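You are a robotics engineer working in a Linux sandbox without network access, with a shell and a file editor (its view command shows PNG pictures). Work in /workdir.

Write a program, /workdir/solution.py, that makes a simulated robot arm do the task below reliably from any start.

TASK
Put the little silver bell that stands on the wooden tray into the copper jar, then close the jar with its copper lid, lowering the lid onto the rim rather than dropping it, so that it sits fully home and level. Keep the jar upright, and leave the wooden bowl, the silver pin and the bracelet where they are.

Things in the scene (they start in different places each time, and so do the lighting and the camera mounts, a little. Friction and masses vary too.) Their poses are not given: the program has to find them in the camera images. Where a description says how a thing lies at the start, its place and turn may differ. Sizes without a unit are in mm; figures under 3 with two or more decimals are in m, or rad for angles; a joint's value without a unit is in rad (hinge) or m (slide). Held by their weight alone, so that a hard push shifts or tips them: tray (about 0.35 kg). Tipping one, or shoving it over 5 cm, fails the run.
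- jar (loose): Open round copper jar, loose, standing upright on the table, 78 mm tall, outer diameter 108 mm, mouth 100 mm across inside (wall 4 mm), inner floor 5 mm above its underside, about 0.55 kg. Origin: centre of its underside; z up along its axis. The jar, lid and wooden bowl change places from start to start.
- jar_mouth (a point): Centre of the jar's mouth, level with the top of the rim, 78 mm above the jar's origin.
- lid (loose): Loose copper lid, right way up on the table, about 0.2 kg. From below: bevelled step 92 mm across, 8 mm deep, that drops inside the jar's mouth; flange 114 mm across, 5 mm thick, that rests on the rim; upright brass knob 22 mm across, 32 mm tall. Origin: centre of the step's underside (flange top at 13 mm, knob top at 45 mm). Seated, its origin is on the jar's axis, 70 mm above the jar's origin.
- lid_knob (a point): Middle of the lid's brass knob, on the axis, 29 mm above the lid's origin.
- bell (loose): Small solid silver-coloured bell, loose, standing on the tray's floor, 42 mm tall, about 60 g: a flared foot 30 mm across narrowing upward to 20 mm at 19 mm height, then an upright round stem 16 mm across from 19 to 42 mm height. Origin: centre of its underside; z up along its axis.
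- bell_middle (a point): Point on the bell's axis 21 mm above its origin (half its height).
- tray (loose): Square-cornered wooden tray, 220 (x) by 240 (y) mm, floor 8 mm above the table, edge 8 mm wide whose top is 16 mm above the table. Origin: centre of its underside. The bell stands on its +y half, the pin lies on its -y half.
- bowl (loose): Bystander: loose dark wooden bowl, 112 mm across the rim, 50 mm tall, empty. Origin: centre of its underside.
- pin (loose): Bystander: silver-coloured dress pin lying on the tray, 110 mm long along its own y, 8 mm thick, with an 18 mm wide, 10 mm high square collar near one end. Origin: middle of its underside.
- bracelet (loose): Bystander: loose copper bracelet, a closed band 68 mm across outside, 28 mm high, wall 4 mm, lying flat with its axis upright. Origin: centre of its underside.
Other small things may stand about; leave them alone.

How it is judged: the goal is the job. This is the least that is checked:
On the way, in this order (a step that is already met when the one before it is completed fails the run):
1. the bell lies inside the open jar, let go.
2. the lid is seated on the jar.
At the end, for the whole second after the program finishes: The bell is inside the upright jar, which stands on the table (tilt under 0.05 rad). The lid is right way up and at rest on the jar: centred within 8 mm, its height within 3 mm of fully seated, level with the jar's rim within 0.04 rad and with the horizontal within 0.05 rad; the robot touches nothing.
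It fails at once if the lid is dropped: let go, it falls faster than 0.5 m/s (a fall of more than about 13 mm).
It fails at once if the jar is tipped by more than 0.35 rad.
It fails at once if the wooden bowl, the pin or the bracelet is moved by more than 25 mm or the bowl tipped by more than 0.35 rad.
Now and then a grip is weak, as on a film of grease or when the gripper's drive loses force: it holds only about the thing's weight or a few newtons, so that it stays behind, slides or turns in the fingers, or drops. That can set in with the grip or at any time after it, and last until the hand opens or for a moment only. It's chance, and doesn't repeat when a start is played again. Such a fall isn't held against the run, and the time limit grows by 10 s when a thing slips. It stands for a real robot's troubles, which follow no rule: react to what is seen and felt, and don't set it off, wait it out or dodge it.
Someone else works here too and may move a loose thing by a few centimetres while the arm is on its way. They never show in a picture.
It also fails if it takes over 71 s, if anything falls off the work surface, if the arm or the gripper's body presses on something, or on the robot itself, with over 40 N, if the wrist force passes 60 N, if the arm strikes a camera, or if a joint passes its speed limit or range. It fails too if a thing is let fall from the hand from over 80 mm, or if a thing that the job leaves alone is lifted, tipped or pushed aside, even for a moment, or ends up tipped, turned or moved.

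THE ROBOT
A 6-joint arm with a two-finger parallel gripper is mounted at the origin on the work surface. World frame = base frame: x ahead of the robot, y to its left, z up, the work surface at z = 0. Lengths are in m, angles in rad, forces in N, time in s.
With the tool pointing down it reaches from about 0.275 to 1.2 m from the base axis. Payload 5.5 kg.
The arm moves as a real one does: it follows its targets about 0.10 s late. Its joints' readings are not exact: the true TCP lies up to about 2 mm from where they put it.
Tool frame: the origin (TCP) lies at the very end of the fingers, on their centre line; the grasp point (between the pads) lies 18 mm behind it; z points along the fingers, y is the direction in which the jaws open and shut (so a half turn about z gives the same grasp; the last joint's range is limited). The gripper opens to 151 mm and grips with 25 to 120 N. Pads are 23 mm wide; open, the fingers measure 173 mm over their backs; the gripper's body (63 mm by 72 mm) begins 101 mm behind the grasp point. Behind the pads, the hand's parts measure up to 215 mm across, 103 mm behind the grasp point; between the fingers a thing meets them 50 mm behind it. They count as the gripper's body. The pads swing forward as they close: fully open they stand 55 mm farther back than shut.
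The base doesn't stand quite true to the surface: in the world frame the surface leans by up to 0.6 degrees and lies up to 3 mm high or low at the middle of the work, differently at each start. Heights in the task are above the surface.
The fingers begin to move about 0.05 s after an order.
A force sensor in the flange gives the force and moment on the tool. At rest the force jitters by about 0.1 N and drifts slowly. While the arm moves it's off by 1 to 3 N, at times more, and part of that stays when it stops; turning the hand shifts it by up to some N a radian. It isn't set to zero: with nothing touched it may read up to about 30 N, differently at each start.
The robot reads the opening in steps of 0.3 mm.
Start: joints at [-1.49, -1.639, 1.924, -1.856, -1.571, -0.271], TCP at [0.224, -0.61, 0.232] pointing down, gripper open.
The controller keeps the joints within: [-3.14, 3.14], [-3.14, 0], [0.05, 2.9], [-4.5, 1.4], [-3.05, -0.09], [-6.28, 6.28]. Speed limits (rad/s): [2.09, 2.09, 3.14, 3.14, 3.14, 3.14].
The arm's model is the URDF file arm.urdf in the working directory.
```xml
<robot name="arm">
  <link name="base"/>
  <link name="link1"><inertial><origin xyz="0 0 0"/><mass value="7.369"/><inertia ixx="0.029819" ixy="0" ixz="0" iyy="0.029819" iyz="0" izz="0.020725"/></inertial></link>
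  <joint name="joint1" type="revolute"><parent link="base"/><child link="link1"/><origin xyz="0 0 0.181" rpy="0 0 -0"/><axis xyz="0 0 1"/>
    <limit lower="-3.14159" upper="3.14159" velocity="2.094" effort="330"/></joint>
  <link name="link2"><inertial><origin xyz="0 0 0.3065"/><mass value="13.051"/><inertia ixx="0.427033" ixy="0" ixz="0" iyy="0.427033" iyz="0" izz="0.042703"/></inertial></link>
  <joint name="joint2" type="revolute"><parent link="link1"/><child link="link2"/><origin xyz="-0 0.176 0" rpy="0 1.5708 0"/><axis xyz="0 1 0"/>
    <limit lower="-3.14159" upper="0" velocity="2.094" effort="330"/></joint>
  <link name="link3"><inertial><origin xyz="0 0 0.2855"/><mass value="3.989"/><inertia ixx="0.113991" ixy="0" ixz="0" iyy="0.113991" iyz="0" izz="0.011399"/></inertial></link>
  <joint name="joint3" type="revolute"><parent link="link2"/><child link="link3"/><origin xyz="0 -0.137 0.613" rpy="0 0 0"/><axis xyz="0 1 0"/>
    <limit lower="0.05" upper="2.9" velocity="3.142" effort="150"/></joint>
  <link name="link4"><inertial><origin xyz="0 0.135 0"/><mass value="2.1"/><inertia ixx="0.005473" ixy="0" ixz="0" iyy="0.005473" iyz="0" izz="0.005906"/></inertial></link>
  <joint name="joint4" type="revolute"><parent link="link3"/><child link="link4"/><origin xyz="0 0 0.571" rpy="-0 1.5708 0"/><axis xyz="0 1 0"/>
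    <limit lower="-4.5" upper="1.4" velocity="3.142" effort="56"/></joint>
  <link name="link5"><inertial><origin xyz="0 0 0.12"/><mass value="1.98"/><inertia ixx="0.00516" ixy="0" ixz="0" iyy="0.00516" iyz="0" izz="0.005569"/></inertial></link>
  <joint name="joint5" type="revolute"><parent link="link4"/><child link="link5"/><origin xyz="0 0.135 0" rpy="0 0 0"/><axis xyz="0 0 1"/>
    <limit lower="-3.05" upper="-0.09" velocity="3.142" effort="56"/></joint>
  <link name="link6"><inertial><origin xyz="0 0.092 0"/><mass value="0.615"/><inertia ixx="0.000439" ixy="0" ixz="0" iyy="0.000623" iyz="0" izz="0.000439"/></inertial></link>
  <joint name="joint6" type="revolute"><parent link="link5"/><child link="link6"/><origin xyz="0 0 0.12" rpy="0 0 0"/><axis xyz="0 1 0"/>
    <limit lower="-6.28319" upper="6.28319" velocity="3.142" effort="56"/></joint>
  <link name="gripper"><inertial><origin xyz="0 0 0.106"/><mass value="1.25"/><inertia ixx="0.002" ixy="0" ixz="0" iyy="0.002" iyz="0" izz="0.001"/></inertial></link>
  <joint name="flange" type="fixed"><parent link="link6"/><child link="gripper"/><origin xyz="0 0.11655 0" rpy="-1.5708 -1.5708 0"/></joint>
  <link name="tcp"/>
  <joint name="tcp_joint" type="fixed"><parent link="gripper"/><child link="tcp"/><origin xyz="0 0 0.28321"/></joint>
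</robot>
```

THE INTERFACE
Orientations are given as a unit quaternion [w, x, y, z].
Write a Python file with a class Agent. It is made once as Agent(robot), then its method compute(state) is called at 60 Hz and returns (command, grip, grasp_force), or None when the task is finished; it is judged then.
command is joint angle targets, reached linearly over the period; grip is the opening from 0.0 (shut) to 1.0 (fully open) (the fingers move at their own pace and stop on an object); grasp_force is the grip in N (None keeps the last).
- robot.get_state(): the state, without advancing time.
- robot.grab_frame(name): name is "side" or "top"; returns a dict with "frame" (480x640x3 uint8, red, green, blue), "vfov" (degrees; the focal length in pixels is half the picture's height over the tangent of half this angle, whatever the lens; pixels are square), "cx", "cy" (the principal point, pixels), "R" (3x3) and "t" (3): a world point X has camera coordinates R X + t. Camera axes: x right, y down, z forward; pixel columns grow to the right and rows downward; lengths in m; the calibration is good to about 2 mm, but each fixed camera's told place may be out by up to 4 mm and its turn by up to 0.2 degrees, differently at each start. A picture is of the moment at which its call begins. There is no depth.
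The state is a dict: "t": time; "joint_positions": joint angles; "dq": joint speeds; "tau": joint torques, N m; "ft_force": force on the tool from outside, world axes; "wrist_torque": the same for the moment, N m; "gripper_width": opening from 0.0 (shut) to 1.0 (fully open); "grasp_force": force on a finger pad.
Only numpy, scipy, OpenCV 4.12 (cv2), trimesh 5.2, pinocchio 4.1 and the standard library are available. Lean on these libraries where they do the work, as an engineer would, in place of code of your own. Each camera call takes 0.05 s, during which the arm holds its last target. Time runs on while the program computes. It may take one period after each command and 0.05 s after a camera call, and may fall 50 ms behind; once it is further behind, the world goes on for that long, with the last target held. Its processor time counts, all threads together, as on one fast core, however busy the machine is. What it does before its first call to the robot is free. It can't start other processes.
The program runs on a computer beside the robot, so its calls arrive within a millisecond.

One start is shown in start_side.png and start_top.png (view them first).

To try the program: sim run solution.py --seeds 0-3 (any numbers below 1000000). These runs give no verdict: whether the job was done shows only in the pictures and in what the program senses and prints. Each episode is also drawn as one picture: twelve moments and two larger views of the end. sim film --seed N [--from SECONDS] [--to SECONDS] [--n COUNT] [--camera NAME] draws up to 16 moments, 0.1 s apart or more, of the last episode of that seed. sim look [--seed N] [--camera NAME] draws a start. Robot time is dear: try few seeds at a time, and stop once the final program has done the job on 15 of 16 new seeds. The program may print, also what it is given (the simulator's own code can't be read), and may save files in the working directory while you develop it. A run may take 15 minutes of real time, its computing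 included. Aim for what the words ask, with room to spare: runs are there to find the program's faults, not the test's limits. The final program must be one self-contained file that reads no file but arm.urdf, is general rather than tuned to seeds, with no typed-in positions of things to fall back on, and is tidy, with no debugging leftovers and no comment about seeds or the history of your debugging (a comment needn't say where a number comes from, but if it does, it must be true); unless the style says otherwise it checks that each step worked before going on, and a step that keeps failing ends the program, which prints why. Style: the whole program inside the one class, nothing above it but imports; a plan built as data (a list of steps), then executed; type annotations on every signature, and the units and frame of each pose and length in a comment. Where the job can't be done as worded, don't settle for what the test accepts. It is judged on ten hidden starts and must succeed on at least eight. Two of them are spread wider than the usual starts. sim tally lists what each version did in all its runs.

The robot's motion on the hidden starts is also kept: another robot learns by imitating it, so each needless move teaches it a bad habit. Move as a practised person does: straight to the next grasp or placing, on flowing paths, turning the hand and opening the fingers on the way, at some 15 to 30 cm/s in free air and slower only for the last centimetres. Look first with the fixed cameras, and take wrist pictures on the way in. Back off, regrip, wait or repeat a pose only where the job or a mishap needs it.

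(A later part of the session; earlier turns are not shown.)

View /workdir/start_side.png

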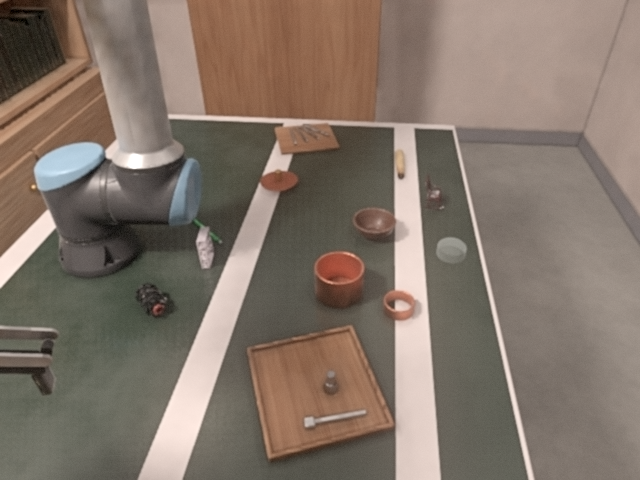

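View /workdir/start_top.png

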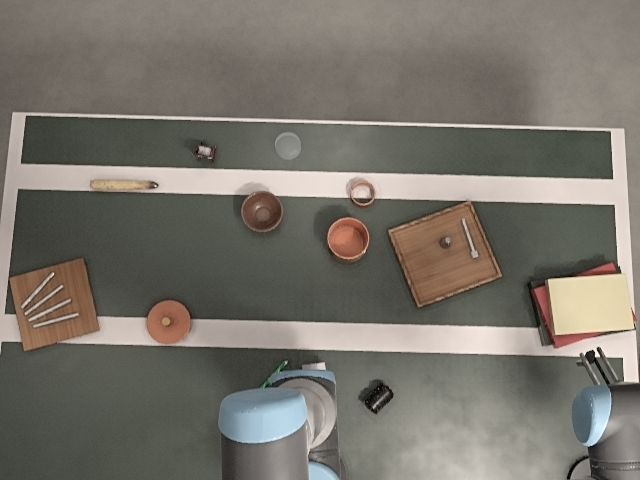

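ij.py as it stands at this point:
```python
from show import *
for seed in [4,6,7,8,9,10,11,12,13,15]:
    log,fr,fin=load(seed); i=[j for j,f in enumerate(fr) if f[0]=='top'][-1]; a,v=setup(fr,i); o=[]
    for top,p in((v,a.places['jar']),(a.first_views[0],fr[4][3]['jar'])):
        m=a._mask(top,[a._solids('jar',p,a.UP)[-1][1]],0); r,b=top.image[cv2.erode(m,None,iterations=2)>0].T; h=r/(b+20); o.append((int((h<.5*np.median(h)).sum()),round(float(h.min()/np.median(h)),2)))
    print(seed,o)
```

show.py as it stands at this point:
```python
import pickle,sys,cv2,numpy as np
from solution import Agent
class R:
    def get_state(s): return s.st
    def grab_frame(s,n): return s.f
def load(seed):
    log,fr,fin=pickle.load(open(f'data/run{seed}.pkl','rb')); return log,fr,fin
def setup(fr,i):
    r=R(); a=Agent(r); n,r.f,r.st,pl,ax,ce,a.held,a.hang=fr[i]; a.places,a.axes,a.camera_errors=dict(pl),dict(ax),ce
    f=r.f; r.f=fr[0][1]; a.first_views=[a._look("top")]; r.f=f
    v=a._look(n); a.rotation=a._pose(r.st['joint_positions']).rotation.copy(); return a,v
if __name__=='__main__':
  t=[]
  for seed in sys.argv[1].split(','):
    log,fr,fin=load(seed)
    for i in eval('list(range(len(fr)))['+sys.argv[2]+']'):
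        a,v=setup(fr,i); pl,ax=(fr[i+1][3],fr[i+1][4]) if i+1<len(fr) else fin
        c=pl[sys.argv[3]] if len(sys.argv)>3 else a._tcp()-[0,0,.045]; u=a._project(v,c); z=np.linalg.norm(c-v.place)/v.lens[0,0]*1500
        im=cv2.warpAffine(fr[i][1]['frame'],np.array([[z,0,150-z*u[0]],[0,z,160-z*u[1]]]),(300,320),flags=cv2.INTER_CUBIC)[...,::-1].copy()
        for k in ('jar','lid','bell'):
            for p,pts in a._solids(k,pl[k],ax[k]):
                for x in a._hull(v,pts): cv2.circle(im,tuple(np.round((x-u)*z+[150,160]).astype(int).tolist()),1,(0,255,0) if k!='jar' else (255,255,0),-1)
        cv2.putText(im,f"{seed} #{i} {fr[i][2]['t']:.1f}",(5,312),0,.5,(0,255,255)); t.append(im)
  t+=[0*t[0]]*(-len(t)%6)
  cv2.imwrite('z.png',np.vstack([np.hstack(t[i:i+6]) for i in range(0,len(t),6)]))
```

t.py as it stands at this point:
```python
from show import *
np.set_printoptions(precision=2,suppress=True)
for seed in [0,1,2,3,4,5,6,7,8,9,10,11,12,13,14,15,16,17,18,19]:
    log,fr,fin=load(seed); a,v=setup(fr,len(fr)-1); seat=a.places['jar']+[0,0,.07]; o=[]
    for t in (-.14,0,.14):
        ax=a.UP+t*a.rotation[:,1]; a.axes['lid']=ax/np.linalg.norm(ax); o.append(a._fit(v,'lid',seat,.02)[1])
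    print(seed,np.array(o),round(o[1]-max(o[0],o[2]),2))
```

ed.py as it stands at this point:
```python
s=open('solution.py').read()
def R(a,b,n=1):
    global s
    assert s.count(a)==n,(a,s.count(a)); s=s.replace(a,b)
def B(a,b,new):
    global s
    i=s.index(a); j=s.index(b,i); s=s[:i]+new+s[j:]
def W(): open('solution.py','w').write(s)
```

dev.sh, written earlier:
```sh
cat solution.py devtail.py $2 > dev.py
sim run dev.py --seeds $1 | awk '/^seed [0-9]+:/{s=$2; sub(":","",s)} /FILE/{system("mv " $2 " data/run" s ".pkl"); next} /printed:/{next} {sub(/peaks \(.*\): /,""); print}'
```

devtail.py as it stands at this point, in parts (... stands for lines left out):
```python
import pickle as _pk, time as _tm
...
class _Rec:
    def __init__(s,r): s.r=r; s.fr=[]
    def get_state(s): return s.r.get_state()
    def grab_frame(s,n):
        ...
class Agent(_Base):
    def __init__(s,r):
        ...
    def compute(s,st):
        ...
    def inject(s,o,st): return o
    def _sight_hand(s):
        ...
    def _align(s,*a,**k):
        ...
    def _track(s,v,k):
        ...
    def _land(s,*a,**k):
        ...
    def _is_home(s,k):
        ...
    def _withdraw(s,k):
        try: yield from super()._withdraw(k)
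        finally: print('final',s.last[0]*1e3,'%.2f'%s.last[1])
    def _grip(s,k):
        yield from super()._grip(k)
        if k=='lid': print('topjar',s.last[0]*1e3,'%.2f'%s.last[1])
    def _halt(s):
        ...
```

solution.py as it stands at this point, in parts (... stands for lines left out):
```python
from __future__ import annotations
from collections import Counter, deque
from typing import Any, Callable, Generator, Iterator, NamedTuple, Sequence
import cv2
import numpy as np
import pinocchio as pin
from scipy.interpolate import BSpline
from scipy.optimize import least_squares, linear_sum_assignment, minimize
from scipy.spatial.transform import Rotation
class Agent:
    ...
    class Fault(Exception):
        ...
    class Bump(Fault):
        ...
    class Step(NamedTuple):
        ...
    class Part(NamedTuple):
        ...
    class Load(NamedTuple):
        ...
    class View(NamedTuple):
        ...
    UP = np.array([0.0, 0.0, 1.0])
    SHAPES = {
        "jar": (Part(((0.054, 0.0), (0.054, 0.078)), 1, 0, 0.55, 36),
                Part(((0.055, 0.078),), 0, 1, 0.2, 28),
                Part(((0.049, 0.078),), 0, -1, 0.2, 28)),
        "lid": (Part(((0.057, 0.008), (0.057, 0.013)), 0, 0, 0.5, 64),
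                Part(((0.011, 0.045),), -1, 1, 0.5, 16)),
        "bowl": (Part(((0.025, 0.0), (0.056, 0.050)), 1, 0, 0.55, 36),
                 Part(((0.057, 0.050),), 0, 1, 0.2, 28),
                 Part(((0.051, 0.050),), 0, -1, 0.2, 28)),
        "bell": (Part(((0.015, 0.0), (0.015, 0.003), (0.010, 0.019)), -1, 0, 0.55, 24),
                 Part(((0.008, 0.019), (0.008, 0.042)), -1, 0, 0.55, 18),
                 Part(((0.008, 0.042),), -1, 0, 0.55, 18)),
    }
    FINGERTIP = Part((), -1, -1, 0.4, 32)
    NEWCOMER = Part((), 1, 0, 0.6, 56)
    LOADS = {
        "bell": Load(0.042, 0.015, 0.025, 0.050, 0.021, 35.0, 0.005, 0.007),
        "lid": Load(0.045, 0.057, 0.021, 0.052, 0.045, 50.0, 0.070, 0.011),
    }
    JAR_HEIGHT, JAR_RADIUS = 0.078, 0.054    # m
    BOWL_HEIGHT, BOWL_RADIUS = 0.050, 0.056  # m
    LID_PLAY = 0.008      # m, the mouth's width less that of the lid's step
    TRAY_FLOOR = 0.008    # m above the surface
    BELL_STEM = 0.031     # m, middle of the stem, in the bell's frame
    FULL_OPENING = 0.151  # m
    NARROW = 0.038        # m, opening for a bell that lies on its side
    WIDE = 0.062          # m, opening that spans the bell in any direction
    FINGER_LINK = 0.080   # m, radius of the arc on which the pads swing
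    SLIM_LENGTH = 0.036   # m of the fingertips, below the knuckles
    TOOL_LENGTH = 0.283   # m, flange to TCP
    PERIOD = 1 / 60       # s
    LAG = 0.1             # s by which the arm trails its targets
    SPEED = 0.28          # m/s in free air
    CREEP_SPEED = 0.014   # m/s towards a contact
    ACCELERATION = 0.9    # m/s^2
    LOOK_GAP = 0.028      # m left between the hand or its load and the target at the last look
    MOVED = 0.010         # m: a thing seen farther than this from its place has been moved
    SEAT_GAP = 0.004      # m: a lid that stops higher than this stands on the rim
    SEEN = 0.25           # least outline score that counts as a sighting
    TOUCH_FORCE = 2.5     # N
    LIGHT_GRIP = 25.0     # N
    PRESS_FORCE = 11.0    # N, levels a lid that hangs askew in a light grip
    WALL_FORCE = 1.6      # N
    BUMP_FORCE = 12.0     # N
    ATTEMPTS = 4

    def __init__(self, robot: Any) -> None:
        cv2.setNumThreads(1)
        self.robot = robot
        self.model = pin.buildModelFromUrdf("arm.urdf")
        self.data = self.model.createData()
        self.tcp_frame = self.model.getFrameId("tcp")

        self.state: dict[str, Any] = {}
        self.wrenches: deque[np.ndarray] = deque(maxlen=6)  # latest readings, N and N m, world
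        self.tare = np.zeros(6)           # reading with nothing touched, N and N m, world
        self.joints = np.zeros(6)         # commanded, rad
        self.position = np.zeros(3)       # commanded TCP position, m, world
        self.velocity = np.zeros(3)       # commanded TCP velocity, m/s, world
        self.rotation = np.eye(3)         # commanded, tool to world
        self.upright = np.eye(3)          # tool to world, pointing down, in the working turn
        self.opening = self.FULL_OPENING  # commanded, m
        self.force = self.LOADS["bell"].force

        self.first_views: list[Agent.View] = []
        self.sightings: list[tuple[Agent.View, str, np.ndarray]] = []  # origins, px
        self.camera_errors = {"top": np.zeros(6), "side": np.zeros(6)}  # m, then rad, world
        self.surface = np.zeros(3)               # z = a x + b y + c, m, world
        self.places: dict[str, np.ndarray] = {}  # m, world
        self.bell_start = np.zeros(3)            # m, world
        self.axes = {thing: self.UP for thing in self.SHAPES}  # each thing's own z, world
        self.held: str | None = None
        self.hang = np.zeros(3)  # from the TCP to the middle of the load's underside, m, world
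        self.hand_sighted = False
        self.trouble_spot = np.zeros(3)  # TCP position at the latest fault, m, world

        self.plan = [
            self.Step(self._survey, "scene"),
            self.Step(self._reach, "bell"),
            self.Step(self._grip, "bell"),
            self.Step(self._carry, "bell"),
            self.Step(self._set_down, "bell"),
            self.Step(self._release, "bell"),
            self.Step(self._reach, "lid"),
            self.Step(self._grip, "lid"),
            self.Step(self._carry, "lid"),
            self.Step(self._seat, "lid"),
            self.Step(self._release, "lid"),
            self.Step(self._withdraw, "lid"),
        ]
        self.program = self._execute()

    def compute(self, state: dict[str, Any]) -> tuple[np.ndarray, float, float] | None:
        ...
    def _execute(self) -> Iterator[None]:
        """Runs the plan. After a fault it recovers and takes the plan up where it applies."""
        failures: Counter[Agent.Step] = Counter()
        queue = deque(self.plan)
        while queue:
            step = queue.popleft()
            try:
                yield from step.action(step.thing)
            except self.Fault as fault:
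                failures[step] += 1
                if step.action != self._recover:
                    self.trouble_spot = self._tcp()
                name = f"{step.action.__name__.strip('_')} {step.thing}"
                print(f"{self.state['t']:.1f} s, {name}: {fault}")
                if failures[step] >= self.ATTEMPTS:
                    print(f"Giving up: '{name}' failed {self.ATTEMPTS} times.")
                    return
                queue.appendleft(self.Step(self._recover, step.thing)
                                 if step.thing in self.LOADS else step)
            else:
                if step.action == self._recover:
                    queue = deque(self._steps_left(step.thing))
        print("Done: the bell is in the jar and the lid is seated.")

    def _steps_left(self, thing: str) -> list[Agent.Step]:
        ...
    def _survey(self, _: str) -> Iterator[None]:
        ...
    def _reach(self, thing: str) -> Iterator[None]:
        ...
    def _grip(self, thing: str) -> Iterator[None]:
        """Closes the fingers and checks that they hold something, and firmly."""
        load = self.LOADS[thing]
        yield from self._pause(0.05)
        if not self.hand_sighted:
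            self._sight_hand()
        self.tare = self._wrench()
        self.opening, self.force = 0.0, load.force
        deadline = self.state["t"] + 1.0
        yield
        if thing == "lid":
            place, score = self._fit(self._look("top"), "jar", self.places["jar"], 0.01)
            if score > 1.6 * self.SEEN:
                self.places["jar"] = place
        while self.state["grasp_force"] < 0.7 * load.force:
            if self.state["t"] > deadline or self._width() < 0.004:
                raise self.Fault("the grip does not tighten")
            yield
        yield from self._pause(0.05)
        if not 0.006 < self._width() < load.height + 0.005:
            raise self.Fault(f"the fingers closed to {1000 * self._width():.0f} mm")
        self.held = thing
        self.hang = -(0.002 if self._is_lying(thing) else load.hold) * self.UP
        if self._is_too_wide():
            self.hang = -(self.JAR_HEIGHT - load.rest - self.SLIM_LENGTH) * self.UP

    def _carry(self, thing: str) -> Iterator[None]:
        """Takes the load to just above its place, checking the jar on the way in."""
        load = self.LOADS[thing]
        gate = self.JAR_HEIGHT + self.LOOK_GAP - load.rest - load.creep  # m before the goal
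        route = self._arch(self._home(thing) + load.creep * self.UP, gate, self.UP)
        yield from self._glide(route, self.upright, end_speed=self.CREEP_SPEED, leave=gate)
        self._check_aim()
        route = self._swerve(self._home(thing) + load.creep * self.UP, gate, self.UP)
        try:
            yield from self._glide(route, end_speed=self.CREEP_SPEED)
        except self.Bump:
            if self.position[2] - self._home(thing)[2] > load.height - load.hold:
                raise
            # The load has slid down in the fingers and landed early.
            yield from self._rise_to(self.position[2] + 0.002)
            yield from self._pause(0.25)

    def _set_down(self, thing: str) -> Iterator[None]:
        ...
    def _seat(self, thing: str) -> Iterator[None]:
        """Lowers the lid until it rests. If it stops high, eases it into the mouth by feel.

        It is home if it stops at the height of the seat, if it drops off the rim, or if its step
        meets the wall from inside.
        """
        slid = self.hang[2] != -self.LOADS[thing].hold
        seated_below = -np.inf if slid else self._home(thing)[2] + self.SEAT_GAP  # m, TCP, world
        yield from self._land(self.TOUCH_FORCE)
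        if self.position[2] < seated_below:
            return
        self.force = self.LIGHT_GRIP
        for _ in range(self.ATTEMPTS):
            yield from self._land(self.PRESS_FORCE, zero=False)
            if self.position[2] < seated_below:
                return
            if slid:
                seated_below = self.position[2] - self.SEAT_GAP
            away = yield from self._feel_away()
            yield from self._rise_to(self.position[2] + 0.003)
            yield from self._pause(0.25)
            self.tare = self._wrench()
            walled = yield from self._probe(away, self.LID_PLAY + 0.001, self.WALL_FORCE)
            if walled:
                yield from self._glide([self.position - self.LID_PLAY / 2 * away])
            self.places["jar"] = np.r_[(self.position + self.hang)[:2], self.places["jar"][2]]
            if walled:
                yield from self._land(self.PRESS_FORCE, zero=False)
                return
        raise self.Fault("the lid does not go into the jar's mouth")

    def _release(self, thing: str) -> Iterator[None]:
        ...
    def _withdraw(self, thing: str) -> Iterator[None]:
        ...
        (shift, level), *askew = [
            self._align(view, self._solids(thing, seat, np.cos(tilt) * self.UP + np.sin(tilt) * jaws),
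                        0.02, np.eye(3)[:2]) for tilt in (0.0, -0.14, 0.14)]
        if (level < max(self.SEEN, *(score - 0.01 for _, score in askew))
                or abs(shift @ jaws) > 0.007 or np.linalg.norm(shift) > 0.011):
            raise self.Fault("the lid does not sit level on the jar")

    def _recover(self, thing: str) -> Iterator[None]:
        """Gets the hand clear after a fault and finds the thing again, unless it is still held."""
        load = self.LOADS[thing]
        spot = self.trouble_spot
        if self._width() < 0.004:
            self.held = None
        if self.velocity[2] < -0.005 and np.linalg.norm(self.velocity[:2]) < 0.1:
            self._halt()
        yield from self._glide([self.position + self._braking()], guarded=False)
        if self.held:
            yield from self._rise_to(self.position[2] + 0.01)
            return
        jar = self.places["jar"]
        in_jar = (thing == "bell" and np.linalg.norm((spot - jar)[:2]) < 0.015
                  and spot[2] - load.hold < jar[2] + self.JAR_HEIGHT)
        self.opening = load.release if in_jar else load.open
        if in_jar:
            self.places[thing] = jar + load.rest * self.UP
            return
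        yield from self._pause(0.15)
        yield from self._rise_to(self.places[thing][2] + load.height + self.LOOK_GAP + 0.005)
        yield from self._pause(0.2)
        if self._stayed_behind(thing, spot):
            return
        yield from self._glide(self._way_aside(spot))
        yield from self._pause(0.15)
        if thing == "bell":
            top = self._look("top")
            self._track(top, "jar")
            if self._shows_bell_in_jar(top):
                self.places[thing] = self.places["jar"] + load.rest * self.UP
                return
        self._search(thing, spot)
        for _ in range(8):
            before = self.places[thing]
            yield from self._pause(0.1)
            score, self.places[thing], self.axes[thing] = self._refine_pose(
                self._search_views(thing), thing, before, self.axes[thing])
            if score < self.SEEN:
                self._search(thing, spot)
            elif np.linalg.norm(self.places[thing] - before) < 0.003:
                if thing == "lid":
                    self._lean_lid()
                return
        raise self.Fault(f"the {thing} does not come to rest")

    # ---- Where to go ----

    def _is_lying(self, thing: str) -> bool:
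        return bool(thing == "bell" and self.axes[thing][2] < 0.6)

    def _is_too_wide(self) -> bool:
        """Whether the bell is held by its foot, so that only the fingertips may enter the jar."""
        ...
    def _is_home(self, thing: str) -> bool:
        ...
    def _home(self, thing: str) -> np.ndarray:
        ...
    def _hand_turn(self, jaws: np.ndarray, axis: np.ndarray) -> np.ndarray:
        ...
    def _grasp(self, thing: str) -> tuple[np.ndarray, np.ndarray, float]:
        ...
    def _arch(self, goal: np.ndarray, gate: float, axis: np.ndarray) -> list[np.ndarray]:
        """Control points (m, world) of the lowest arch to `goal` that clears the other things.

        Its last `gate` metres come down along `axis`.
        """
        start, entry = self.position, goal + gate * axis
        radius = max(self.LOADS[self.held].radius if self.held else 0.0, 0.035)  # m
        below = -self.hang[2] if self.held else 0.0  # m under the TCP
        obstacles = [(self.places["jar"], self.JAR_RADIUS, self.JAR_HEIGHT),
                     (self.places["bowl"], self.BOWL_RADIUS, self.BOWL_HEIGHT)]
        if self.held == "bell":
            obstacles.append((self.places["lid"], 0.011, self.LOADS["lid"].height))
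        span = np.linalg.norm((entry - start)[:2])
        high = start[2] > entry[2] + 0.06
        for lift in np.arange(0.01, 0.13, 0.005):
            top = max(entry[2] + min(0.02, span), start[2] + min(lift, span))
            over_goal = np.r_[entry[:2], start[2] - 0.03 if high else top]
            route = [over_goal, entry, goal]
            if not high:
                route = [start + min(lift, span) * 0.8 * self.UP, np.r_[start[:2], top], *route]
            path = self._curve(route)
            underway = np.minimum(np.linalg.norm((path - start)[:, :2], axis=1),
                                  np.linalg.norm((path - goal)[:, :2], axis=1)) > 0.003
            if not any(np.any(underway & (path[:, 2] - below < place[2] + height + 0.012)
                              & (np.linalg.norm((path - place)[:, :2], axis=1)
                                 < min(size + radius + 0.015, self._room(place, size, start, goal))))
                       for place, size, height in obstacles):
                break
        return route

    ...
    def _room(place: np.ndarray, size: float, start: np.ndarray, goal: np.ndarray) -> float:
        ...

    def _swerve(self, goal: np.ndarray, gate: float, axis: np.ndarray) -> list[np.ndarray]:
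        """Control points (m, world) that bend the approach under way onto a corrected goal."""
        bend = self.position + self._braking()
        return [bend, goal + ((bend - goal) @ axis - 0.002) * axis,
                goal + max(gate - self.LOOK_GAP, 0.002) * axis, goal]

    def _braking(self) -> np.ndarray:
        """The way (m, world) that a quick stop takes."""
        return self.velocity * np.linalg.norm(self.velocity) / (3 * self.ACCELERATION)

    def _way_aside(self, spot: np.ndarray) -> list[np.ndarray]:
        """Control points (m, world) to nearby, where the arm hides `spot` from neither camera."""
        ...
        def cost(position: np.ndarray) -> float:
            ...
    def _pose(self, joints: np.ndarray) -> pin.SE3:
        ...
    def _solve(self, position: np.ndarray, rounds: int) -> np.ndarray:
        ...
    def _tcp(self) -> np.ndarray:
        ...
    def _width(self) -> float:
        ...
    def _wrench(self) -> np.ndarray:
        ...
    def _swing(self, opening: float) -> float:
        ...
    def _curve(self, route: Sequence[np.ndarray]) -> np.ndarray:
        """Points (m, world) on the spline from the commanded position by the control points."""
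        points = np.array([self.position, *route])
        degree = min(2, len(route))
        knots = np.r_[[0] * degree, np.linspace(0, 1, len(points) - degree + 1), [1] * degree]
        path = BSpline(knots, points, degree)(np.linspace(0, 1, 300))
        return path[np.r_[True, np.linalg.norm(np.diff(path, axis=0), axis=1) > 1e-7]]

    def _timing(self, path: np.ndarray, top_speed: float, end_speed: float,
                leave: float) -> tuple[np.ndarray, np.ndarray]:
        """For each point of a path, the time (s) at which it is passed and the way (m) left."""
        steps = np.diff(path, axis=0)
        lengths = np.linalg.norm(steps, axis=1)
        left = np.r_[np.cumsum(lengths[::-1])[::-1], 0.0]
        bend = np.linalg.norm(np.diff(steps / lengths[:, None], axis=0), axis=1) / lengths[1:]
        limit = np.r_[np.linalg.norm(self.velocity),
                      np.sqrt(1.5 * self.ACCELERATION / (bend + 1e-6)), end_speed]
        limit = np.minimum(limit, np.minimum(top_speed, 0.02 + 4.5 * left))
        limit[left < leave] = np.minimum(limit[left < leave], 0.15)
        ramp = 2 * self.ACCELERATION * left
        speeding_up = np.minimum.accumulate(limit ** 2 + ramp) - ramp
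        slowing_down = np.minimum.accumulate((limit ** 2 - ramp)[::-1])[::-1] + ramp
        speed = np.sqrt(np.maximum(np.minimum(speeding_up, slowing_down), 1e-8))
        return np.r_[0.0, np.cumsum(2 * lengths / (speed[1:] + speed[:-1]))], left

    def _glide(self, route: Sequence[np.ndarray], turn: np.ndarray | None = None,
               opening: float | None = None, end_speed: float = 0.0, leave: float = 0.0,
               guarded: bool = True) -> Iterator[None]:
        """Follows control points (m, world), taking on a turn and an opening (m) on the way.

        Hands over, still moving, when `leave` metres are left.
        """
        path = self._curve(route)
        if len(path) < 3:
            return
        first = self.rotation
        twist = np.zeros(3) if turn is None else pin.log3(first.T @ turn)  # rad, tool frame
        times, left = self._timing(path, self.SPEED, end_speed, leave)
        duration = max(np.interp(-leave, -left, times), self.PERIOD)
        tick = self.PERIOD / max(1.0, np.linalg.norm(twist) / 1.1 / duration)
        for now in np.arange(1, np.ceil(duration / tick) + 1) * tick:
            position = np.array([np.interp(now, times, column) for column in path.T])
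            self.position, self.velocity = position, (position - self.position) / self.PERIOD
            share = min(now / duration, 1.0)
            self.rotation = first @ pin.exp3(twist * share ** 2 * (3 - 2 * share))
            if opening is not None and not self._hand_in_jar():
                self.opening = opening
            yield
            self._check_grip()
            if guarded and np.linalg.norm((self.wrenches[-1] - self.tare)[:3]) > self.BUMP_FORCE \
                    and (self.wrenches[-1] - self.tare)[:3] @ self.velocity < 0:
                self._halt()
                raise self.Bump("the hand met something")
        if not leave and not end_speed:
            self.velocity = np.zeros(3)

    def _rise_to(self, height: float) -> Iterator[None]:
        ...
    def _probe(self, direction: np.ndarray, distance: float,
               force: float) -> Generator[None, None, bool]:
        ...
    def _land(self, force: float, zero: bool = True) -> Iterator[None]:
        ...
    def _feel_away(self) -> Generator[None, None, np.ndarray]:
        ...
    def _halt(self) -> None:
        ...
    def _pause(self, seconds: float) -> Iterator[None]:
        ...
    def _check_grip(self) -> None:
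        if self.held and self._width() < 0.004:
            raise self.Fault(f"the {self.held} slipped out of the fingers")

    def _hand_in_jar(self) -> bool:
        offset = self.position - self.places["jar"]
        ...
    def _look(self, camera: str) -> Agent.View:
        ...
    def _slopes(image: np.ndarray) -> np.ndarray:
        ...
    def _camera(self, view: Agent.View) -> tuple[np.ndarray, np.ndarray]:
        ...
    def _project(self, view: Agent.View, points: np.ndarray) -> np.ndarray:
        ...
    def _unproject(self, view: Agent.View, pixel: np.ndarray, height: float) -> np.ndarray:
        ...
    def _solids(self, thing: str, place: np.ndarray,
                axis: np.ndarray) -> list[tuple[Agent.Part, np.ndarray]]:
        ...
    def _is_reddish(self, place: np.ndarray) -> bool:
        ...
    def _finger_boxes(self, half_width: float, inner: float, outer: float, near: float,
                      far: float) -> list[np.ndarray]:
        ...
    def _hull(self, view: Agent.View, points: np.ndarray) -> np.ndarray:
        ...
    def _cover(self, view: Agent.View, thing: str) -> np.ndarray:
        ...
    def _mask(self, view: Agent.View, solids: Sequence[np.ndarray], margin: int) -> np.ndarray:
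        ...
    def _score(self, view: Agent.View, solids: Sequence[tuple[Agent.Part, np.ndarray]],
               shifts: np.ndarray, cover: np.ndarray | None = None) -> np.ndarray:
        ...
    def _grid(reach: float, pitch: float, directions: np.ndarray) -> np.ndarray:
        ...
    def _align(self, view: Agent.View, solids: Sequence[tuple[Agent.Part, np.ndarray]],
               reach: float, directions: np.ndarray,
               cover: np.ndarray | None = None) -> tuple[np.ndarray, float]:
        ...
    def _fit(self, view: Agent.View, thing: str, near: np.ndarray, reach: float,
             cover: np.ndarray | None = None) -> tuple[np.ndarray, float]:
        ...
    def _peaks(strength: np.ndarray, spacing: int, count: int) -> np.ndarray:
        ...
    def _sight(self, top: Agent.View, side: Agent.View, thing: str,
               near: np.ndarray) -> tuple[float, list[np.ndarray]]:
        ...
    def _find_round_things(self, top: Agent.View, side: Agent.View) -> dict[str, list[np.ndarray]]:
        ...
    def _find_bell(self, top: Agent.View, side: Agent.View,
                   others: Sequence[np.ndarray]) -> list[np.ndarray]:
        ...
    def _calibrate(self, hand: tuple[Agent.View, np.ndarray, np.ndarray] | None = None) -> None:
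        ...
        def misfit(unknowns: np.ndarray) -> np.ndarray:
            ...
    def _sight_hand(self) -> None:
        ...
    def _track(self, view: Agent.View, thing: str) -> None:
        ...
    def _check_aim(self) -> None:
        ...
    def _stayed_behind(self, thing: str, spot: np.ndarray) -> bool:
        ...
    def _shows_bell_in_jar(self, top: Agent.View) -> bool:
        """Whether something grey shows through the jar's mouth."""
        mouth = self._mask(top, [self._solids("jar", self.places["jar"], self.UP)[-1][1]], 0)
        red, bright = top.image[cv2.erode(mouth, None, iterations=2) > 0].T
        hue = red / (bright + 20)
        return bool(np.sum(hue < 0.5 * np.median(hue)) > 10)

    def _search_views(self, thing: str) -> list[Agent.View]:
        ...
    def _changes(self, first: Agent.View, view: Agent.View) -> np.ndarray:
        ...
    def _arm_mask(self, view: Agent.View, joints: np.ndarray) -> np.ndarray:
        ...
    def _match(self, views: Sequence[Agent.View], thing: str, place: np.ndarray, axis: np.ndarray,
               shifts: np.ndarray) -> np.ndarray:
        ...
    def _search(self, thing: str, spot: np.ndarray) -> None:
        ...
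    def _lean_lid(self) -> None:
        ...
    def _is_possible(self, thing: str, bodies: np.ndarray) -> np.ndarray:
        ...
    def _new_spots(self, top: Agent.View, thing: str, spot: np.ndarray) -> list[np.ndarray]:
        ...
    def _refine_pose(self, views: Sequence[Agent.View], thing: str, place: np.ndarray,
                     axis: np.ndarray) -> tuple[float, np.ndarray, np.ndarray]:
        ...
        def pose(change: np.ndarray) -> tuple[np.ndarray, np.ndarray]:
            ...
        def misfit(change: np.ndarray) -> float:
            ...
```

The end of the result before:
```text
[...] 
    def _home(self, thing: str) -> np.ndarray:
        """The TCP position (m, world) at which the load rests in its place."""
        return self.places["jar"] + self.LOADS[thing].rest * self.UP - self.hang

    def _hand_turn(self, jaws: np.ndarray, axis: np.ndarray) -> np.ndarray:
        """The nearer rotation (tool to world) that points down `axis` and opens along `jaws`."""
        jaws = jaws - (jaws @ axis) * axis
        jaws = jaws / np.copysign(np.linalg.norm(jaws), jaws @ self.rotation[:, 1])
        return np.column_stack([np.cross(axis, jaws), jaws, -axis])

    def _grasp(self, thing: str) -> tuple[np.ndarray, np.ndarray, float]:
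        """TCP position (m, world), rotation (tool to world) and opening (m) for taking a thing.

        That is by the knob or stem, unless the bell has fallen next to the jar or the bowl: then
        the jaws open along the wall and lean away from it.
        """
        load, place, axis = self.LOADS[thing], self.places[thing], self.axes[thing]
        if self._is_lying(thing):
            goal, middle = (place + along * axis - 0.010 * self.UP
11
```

```bash
cd /workdir; sed -i 's/for seed in \[.*\]:/for seed in sys.argv[1:]:/' ij.py; python3 ij.py 35 36 37; python3 show.py 34 -9:-3; cat > sp.py <<'E'
from show import *
im=np.full((300*len(sys.argv[1:]),1800,3),255,np.uint8)
for k,seed in enumerate(sys.argv[1:]):
    L=np.array(load(seed)[0]); t=L[:,0]; v=np.linalg.norm(np.diff(L[:,4:7],axis=0),axis=1)/np.diff(t); y0=300*k+290
    for y,c in((v*800,(255,0,0)),(L[1:,6]*1000,(0,140,0)),(L[1:,13],(0,0,255))): cv2.polylines(im,[np.c_[t[1:]*60,y0-y].astype(np.int32)],False,c)
    s=np.r_[0,np.cumsum(np.linalg.norm(np.diff(L[:,4:6],axis=0),axis=1))]; cv2.polylines(im,[np.c_[1050+s*450,y0-L[:,6]*450].astype(np.int32)],False,(0,0,0))
cv2.imwrite('z2.png',im)
E
python3 sp.py 10 11 7
```

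View /workdir/z.png

View /workdir/z2.png

```text
35 [(86, 0.11), (0, 0.91)]
36 [(373, -0.04), (0, 0.88)]
37 [(48, 0.23), (0, 0.86)]
```

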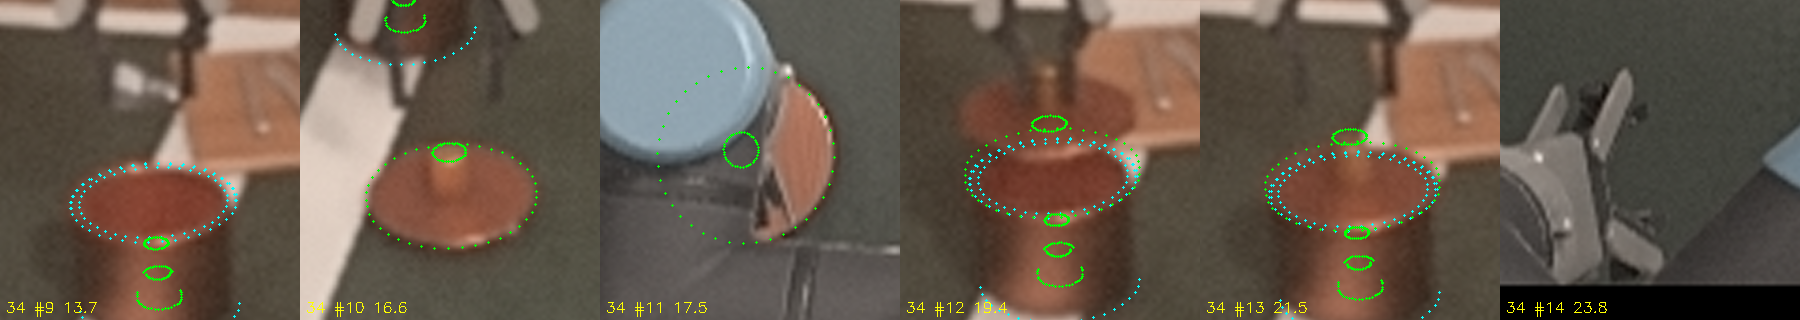

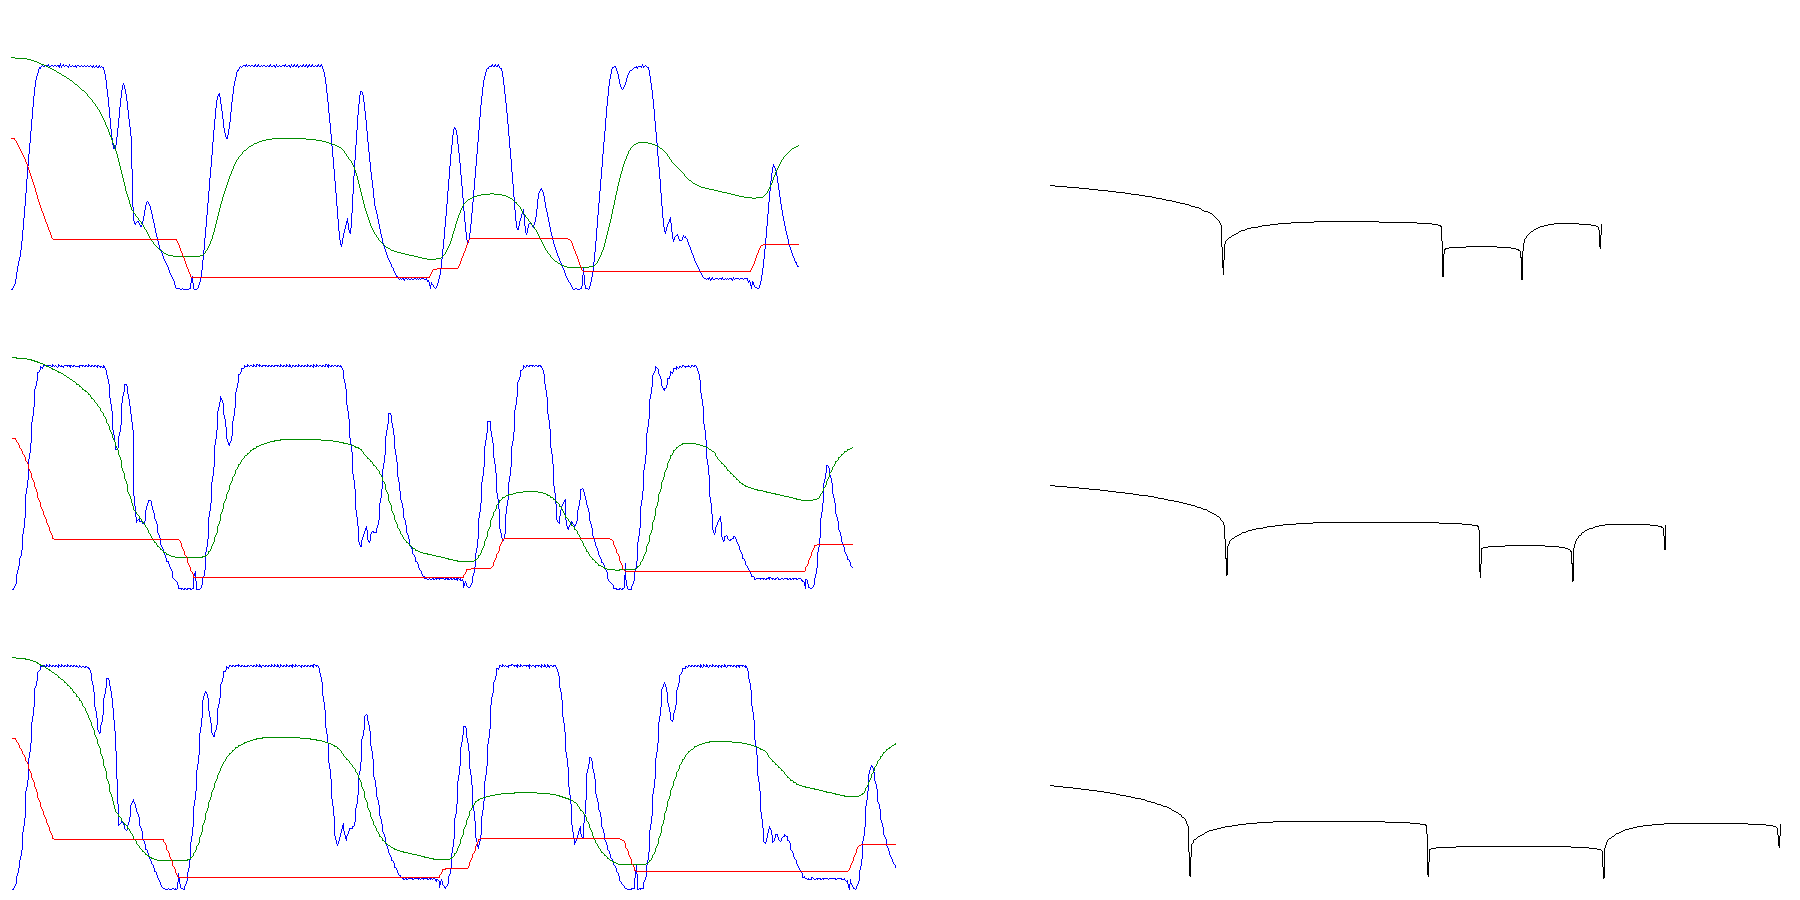

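```bash
cd /workdir; cat > t.py <<'E'
from show import *
import glob
for seed in [*range(38),'l5','l6']:
    try: log,fr,fin=load(seed)
    except: continue
    for i in range(3,len(fr)):
      if fr[i][0]=='side' and fr[i-1][6]=='lid' and fr[i][6] is None:
        a,v=setup(fr,i); seat=a.places['jar']+[0,0,.07]; o=[]
        for t,r in ((0,.005),(0,.02),(-.14,.02),(.14,.02)):
            ax=a.UP+t*a.rotation[:,1]; a.axes['lid']=ax/np.linalg.norm(ax); o.append(a._fit(v,'lid',seat,r)[1])
        print(f'{seed}: {o[0]:.2f} {max(o[1:])-o[0]:.2f}',end=' | ')
E
python3 t.py; cat > p.py <<'E'
from ed import *
B('        span = np.linalg.norm((entry - start)[:2])','    def _braking','''        across = (entry - start) * (1, 1, 0)
        span = np.linalg.norm(across)
        bend = min(self.BEND, span / 2)
        from_above = not self.held and start[2] > max(entry[2] + 0.06, self.JAR_HEIGHT + 0.05)
        angles = np.linspace(0, np.pi / 2, 10)[:, None]
        for lift in np.arange(min(0.01, span), 0.13, 0.005):  # m straight up at first
            foot = start if from_above else start + lift * self.UP
            top = start[2] if from_above else max(entry[2], foot[2]) + bend
            rise, fall = top - foot[2], top - entry[2]
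            stretch = min(1 / (rise + fall + 1e-9), np.inf if from_above else 1.4 / (span + 1e-9))
            up, down = (height * (np.sin(angles) * self.UP + (1 - np.cos(angles)) * stretch * way)
                        for height, way in ((rise, across), (fall, -across)))
            route = [*(foot + up), *(entry + down)[::-1], goal]
            underside = self._curve(route) - below * self.UP
            if all(self._clears(underside, radius, *obstacle) for obstacle in obstacles):
                break
        return route

    @staticmethod
    def _clears(path: np.ndarray, radius: float, place: np.ndarray, size: float,
                height: float) -> bool:
        """Whether a disc of `radius` on a path passes a cylinder of radius `size` (all m, world).

        The path may always come as near as its own ends do.
        """
        gaps = np.linalg.norm((path - place)[:, :2], axis=1)
        berth = min([size + radius + 0.015, *(gap - 0.003 for gap in gaps[[0, -1]] if gap > size)])
        underway = np.linalg.norm((path[:, None] - path[[0, -1]])[..., :2], axis=2).min(axis=1) > 0.003
        return not np.any(underway & (gaps < berth) & (path[:, 2] < place[2] + height + 0.012))

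    def _swerve(self, goal: np.ndarray, gate: float, axis: np.ndarray) -> list[np.ndarray]:
        """Control points (m, world) that bend the approach under way onto a corrected goal."""
        bend = self.position + self._braking()
        abreast = goal + ((bend - goal) @ axis - 0.002) * axis
        sidestep = [abreast] if np.linalg.norm(abreast - bend) > 0.8 * self.MOVED else []
        return [bend, *sidestep, goal + max(gate - self.LOOK_GAP, 0.002) * axis, goal]

''')
R("    LOOK_GAP = 0.028 ","    BEND = 0.035          # m, least height of an arch's rounded corners\n    LOOK_GAP = 0.024 ")
R("    CREEP_SPEED =","    NEAR_SPEED = 0.15     # m/s after the last look\n    CREEP_SPEED =")
R('''        limit[left < leave] = np.minimum(limit[left < leave], 0.15)
''','''        limit[left < leave] = np.minimum(limit[left < leave], self.NEAR_SPEED)
''')
R("self._timing(path, self.SPEED, end_speed, leave)","self._timing(path, speed, end_speed, leave)")
R("               guarded: bool = True)","               speed: float = SPEED, guarded: bool = True)")
R("self._glide(route, end_speed=self.CREEP_SPEED)","self._glide(route, end_speed=self.CREEP_SPEED, speed=self.NEAR_SPEED)")
B("        points = np.array([self.position, *route])","        knots =",'''        points = np.array([self.position, *route])
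        points = points[np.r_[True, np.linalg.norm(np.diff(points, axis=0), axis=1) > 1e-5]]
        degree = min(2, len(points) - 1)
''')
R("np.linspace(0, 1, 300)","np.linspace(0, 1, 600)")
# jar check as a step of its own
B('''        yield
        if thing == "lid":
            place, score''','        while self.state["grasp_force"]','')
R('''    def _grip(''','''    def _check_jar(self, thing: str) -> Iterator[None]:
        """Measures the jar from above and sees that the bell is in it, unless the arm is in the way."""
        top = self._look("top")
        place, score = self._fit(top, "jar", self.places["jar"], 0.01)
        if score > 1.6 * self.SEEN:
            self.places["jar"] = place
            if not self._shows_bell_in_jar(top):
                raise self.Fault(f"the {thing} is not in the jar")
        yield

    def _grip(''')
R('''            self.Step(self._grip, "lid"),''','''            self.Step(self._check_jar, "bell"),
            self.Step(self._grip, "lid"),''')
R("self.trouble_spot = self._tcp()","self.trouble_spot = self.last_felt if self.held else self.places.get(step.thing)")
R("        self.trouble_spot = np.zeros(3)  # TCP position at the latest fault, m, world\n","        self.last_felt = np.zeros(3)     # TCP position when the load was last felt, m, world\n        self.trouble_spot = np.zeros(3)  # where the thing was at the latest fault, m, world\n")
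R("        self.held = thing\n","        self.held, self.last_felt = thing, self._tcp()\n")
R('''slipped out of the fingers")
''','''slipped out of the fingers")
        if self.held and self.state["grasp_force"] > 0.2:
            self.last_felt = self._tcp()
''')
B('    def _recover(','    # ---- Where to go','''    def _recover(self, thing: str) -> Iterator[None]:
        """Gets the hand clear after a fault and finds the thing again, unless it is still held."""
        load, spot, jar = self.LOADS[thing], self.trouble_spot, self.places["jar"]
        if self.velocity[2] < -0.005 and np.linalg.norm(self.velocity[:2]) < 0.1:
            self._halt()
        yield from self._glide([self.position + self._braking()], guarded=False)
        if self.held and self._width() > self.EMPTY:
            yield from self._rise_to(self.position[2] + 0.01)
            return
        fell_inside = (self.held == "bell" and np.linalg.norm((spot - jar)[:2]) < 0.015
                       and spot[2] - load.hold < jar[2] + self.JAR_HEIGHT + self.LOOK_GAP)
        self.held, self.opening = None, load.release if self._hand_in_jar() else load.open
        if fell_inside:
            self.places[thing] = jar + load.rest * self.UP
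            return
        yield from self._pause(0.15)
        yield from self._rise_to(self.places[thing][2] + load.height + self.LOOK_GAP + 0.005)
        yield from self._pause(0.2)
        if not self._stayed_behind(thing, spot):
            yield from self._glide(self._way_aside(spot))
            yield from self._pause(0.15)
            yield from self._find_again(thing, spot)

    def _find_again(self, thing: str, spot: np.ndarray) -> Iterator[None]:
        """Finds a thing that was lost at `spot` (m, world) and watches until it lies still."""
        if thing == "bell":
            top = self._look("top")
            self._track(top, "jar")
            if self._shows_bell_in_jar(top) and not self._hides(top, self.places["jar"]):
                self.places[thing] = self.places["jar"] + self.LOADS[thing].rest * self.UP
                return
        self._search(thing, spot)
        for _ in range(8):
            before = self.places[thing]
            yield from self._pause(0.1)
            score, self.places[thing], self.axes[thing] = self._refine_pose(
                self._search_views(thing), thing, before, self.axes[thing])
            if score < self.SEEN:
                self._search(thing, spot)
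            elif np.linalg.norm(self.places[thing] - before) < 0.003:
                if thing == "lid":
                    self._lean_lid()
                return
        raise self.Fault(f"the {thing} does not come to rest")

''')
R(''' and not self._hides(top, self.places["jar"])''','')
R('"""Whether something grey shows through the jar\'s mouth."""','"""Whether the jar is in plain sight from above, with something grey inside."""\n        if self._fit(top, "jar", self.places["jar"], 0.005)[1] < self.IN_PLAIN_SIGHT:\n            return False')
R("hue < 0.5 * np.median(hue)) > 10)","hue < 0.6 * np.median(hue)) > 8)")
R("score > 1.6 * self.SEEN","score > self.IN_PLAIN_SIGHT")
R("    TOUCH_FORCE =","    IN_PLAIN_SIGHT = 0.4  # least outline score of a jar that nothing hides from above\n    TOUCH_FORCE =")
R("self._width() < 0.004","self._width() < self.EMPTY",2)
R("    NARROW =","    EMPTY = 0.004         # m: fingers closed farther than this hold nothing\n    NARROW =")
R('''            if walled:
                yield from self._glide([self.position - self.LID_PLAY / 2 * away])
            self.places["jar"] = np.r_[(self.position + self.hang)[:2], self.places["jar"][2]]
            if walled:
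''','''            centred = self.position - walled * self.LID_PLAY / 2 * away
            self.places["jar"] = np.r_[(centred + self.hang)[:2], self.places["jar"][2]]
            if walled:
                yield from self._glide([centred])
''')
W()
E
python3 p.py; python3 - <<'E'
s=open('devtail.py').read()
s=s.replace("def _grip(s,k):\n        yield from super()._grip(k)\n        if k=='lid':","def _check_jar(s,k):\n        yield from super()._check_jar(k)\n        if 1:")
open('devtail.py','w').write(s)
E
echo; bash dev.sh 41,52,64,67 | grep -v drawn; python3 sp.py 41 52 64 67
```

View /workdir/z2.png

```text
0: 0.62 0.00 | 1: 0.43 0.00 | 2: 0.59 -0.00 | 2: 0.59 -0.00 | 2: 0.59 0.00 | 2: 0.59 0.00 | 3: 0.50 -0.00 | 4: 0.45 0.00 | 5: 0.46 0.06 | 5: 0.53 0.00 | 6: 0.35 0.00 | 6: 0.45 0.00 | 7: 0.43 0.00 | 8: 0.41 0.00 | 9: 0.60 0.00 | 10: 0.50 0.00 | 11: 0.54 0.00 | 12: 0.50 0.00 | 13: 0.65 0.00 | 14: 0.48 0.00 | 15: 0.42 0.00 | 16: 0.46 0.00 | 17: 0.54 0.00 | 18: 0.36 0.01 | 19: 0.49 0.00 | 20: 0.31 0.00 | 21: 0.47 0.00 | 23: 0.54 0.00 | 24: 0.62 0.00 | 25: 0.53 0.00 | 26: 0.47 0.00 | 27: 0.48 0.00 | 28: 0.42 0.00 | 29: 0.54 0.00 | 30: 0.49 0.00 | 31: 0.54 0.00 | 32: 0.58 0.00 | 33: 0.44 0.00 | 34: 0.34 0.03 | 35: 0.52 0.00 | 36: 0.50 0.00 | 37: 0.54 0.00 | l5: 0.47 0.04 | l5: 0.53 0.00 | l6: 0.37 0.08 | l6: 0.46 0.00 | 
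seed 41: ran (15.17 s, 0.08 s of it while the program computed)
  {'wrist_N': 11.45, 'joint_speed': 0.28}; upsets: ['jar was moved 15 mm at 3.9 s']
    2.3 track bell [ 0.6 -1.9] 0.39 None 
    hand [-3.4  2.5  3.4] 0.45 jar shift [ 3.  -1.5 -0.9]
    5.1 track jar [  1.2 -13.7] 0.42 None 
    6.8 touch bell -1.0 [-2.   0.5  7.8] w 13.2
    8.9 track lid [ 1.2 -1.9] 0.45 None 
    topjar [0. 0. 0.] 0.61
    11.8 track jar [0.6 2.5] 0.33 None [  1.2   0.1 -21. ]
    13.0 touch lid 2.6 [ 0.  -0.6  3.1] w 19.6
    final [1.9 4.3 0. ] 0.37
    Done: the bell is in the jar and the lid is seated.
seed 52: ran (15.25 s, 0.08 s of it while the program computed)
  {'wrist_N': 11.56, 'joint_speed': 0.32}
    2.2 track bell [-0.6 -0.6] 0.41 None 
    hand [1.2 0.9 1. ] 0.46 jar shift [-1.9 -0.5 -0.3]
    5.7 track jar [0.6 0. ] 0.37 None 
    7.1 touch bell 1.5 [-1.5  0.7  9. ] w 12.7
    9.1 track lid [0.  0.6] 0.48 None 
    topjar [0. 0. 0.] 0.47
    11.9 track jar [-0.6  0. ] 0.37 None [  1.2   0.3 -21. ]
    13.1 touch lid 2.4 [-5.1 -1.1 14.1] w 18.3
    final [-4.9  4.3  0. ] 0.38
    Done: the bell is in the jar and the lid is seated.
seed 64: ran (15.86 s, 0.07 s of it while the program computed)
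  {'wrist_N': 14.31, 'joint_speed': 0.29}; upsets: ['jar was moved 25 mm at 4.4 s']
    2.0 track bell [ 0.  -1.3] 0.45 None 
    hand [-1.7  3.   3.9] 0.46 jar shift [ 0.4  0.4 -0.1]
    5.4 track jar [25.6 -6.2] 0.47 None 
    7.4 touch bell -3.8 [-1.2  1.   9.1] w 13.0
    9.4 track lid [0.  1.8] 0.54 None 
    topjar [0. 0. 0.] 0.55
    12.3 track jar [ 0.  -0.6] 0.36 None [ -1.2  -0.1 -21. ]
    13.7 touch lid -1.5 [-4.  -0.3 12.9] w 18.3
    final [1.9 0.6 0. ] 0.50
    Done: the bell is in the jar and the lid is seated.
seed 67: ran (16.63 s, 0.08 s of it while the program computed)
  {'wrist_N': 12.54, 'joint_speed': 0.25}
    2.6 track bell [ 0.  -1.8] 0.47 None 
    hand [0.4 1.6 2. ] 0.45 jar shift [-0.5 -1.2 -0.5]
    6.6 track jar [0. 0.] 0.37 None 
    8.0 touch bell 1.3 [-0.3 -0.4  2.6] w 12.7
    10.2 track lid [0.  0.6] 0.67 None 
    topjar [0. 0. 0.] 0.59
    13.2 track jar [-1.3  0.1] 0.31 None [ -1.9  -0.3 -21. ]
    14.4 touch lid 0.5 [-2.6 -1.4 13.4] w 18.6
    final [5.6 3.1 0. ] 0.41
    Done: the bell is in the jar and the lid is seated.
4 run
```

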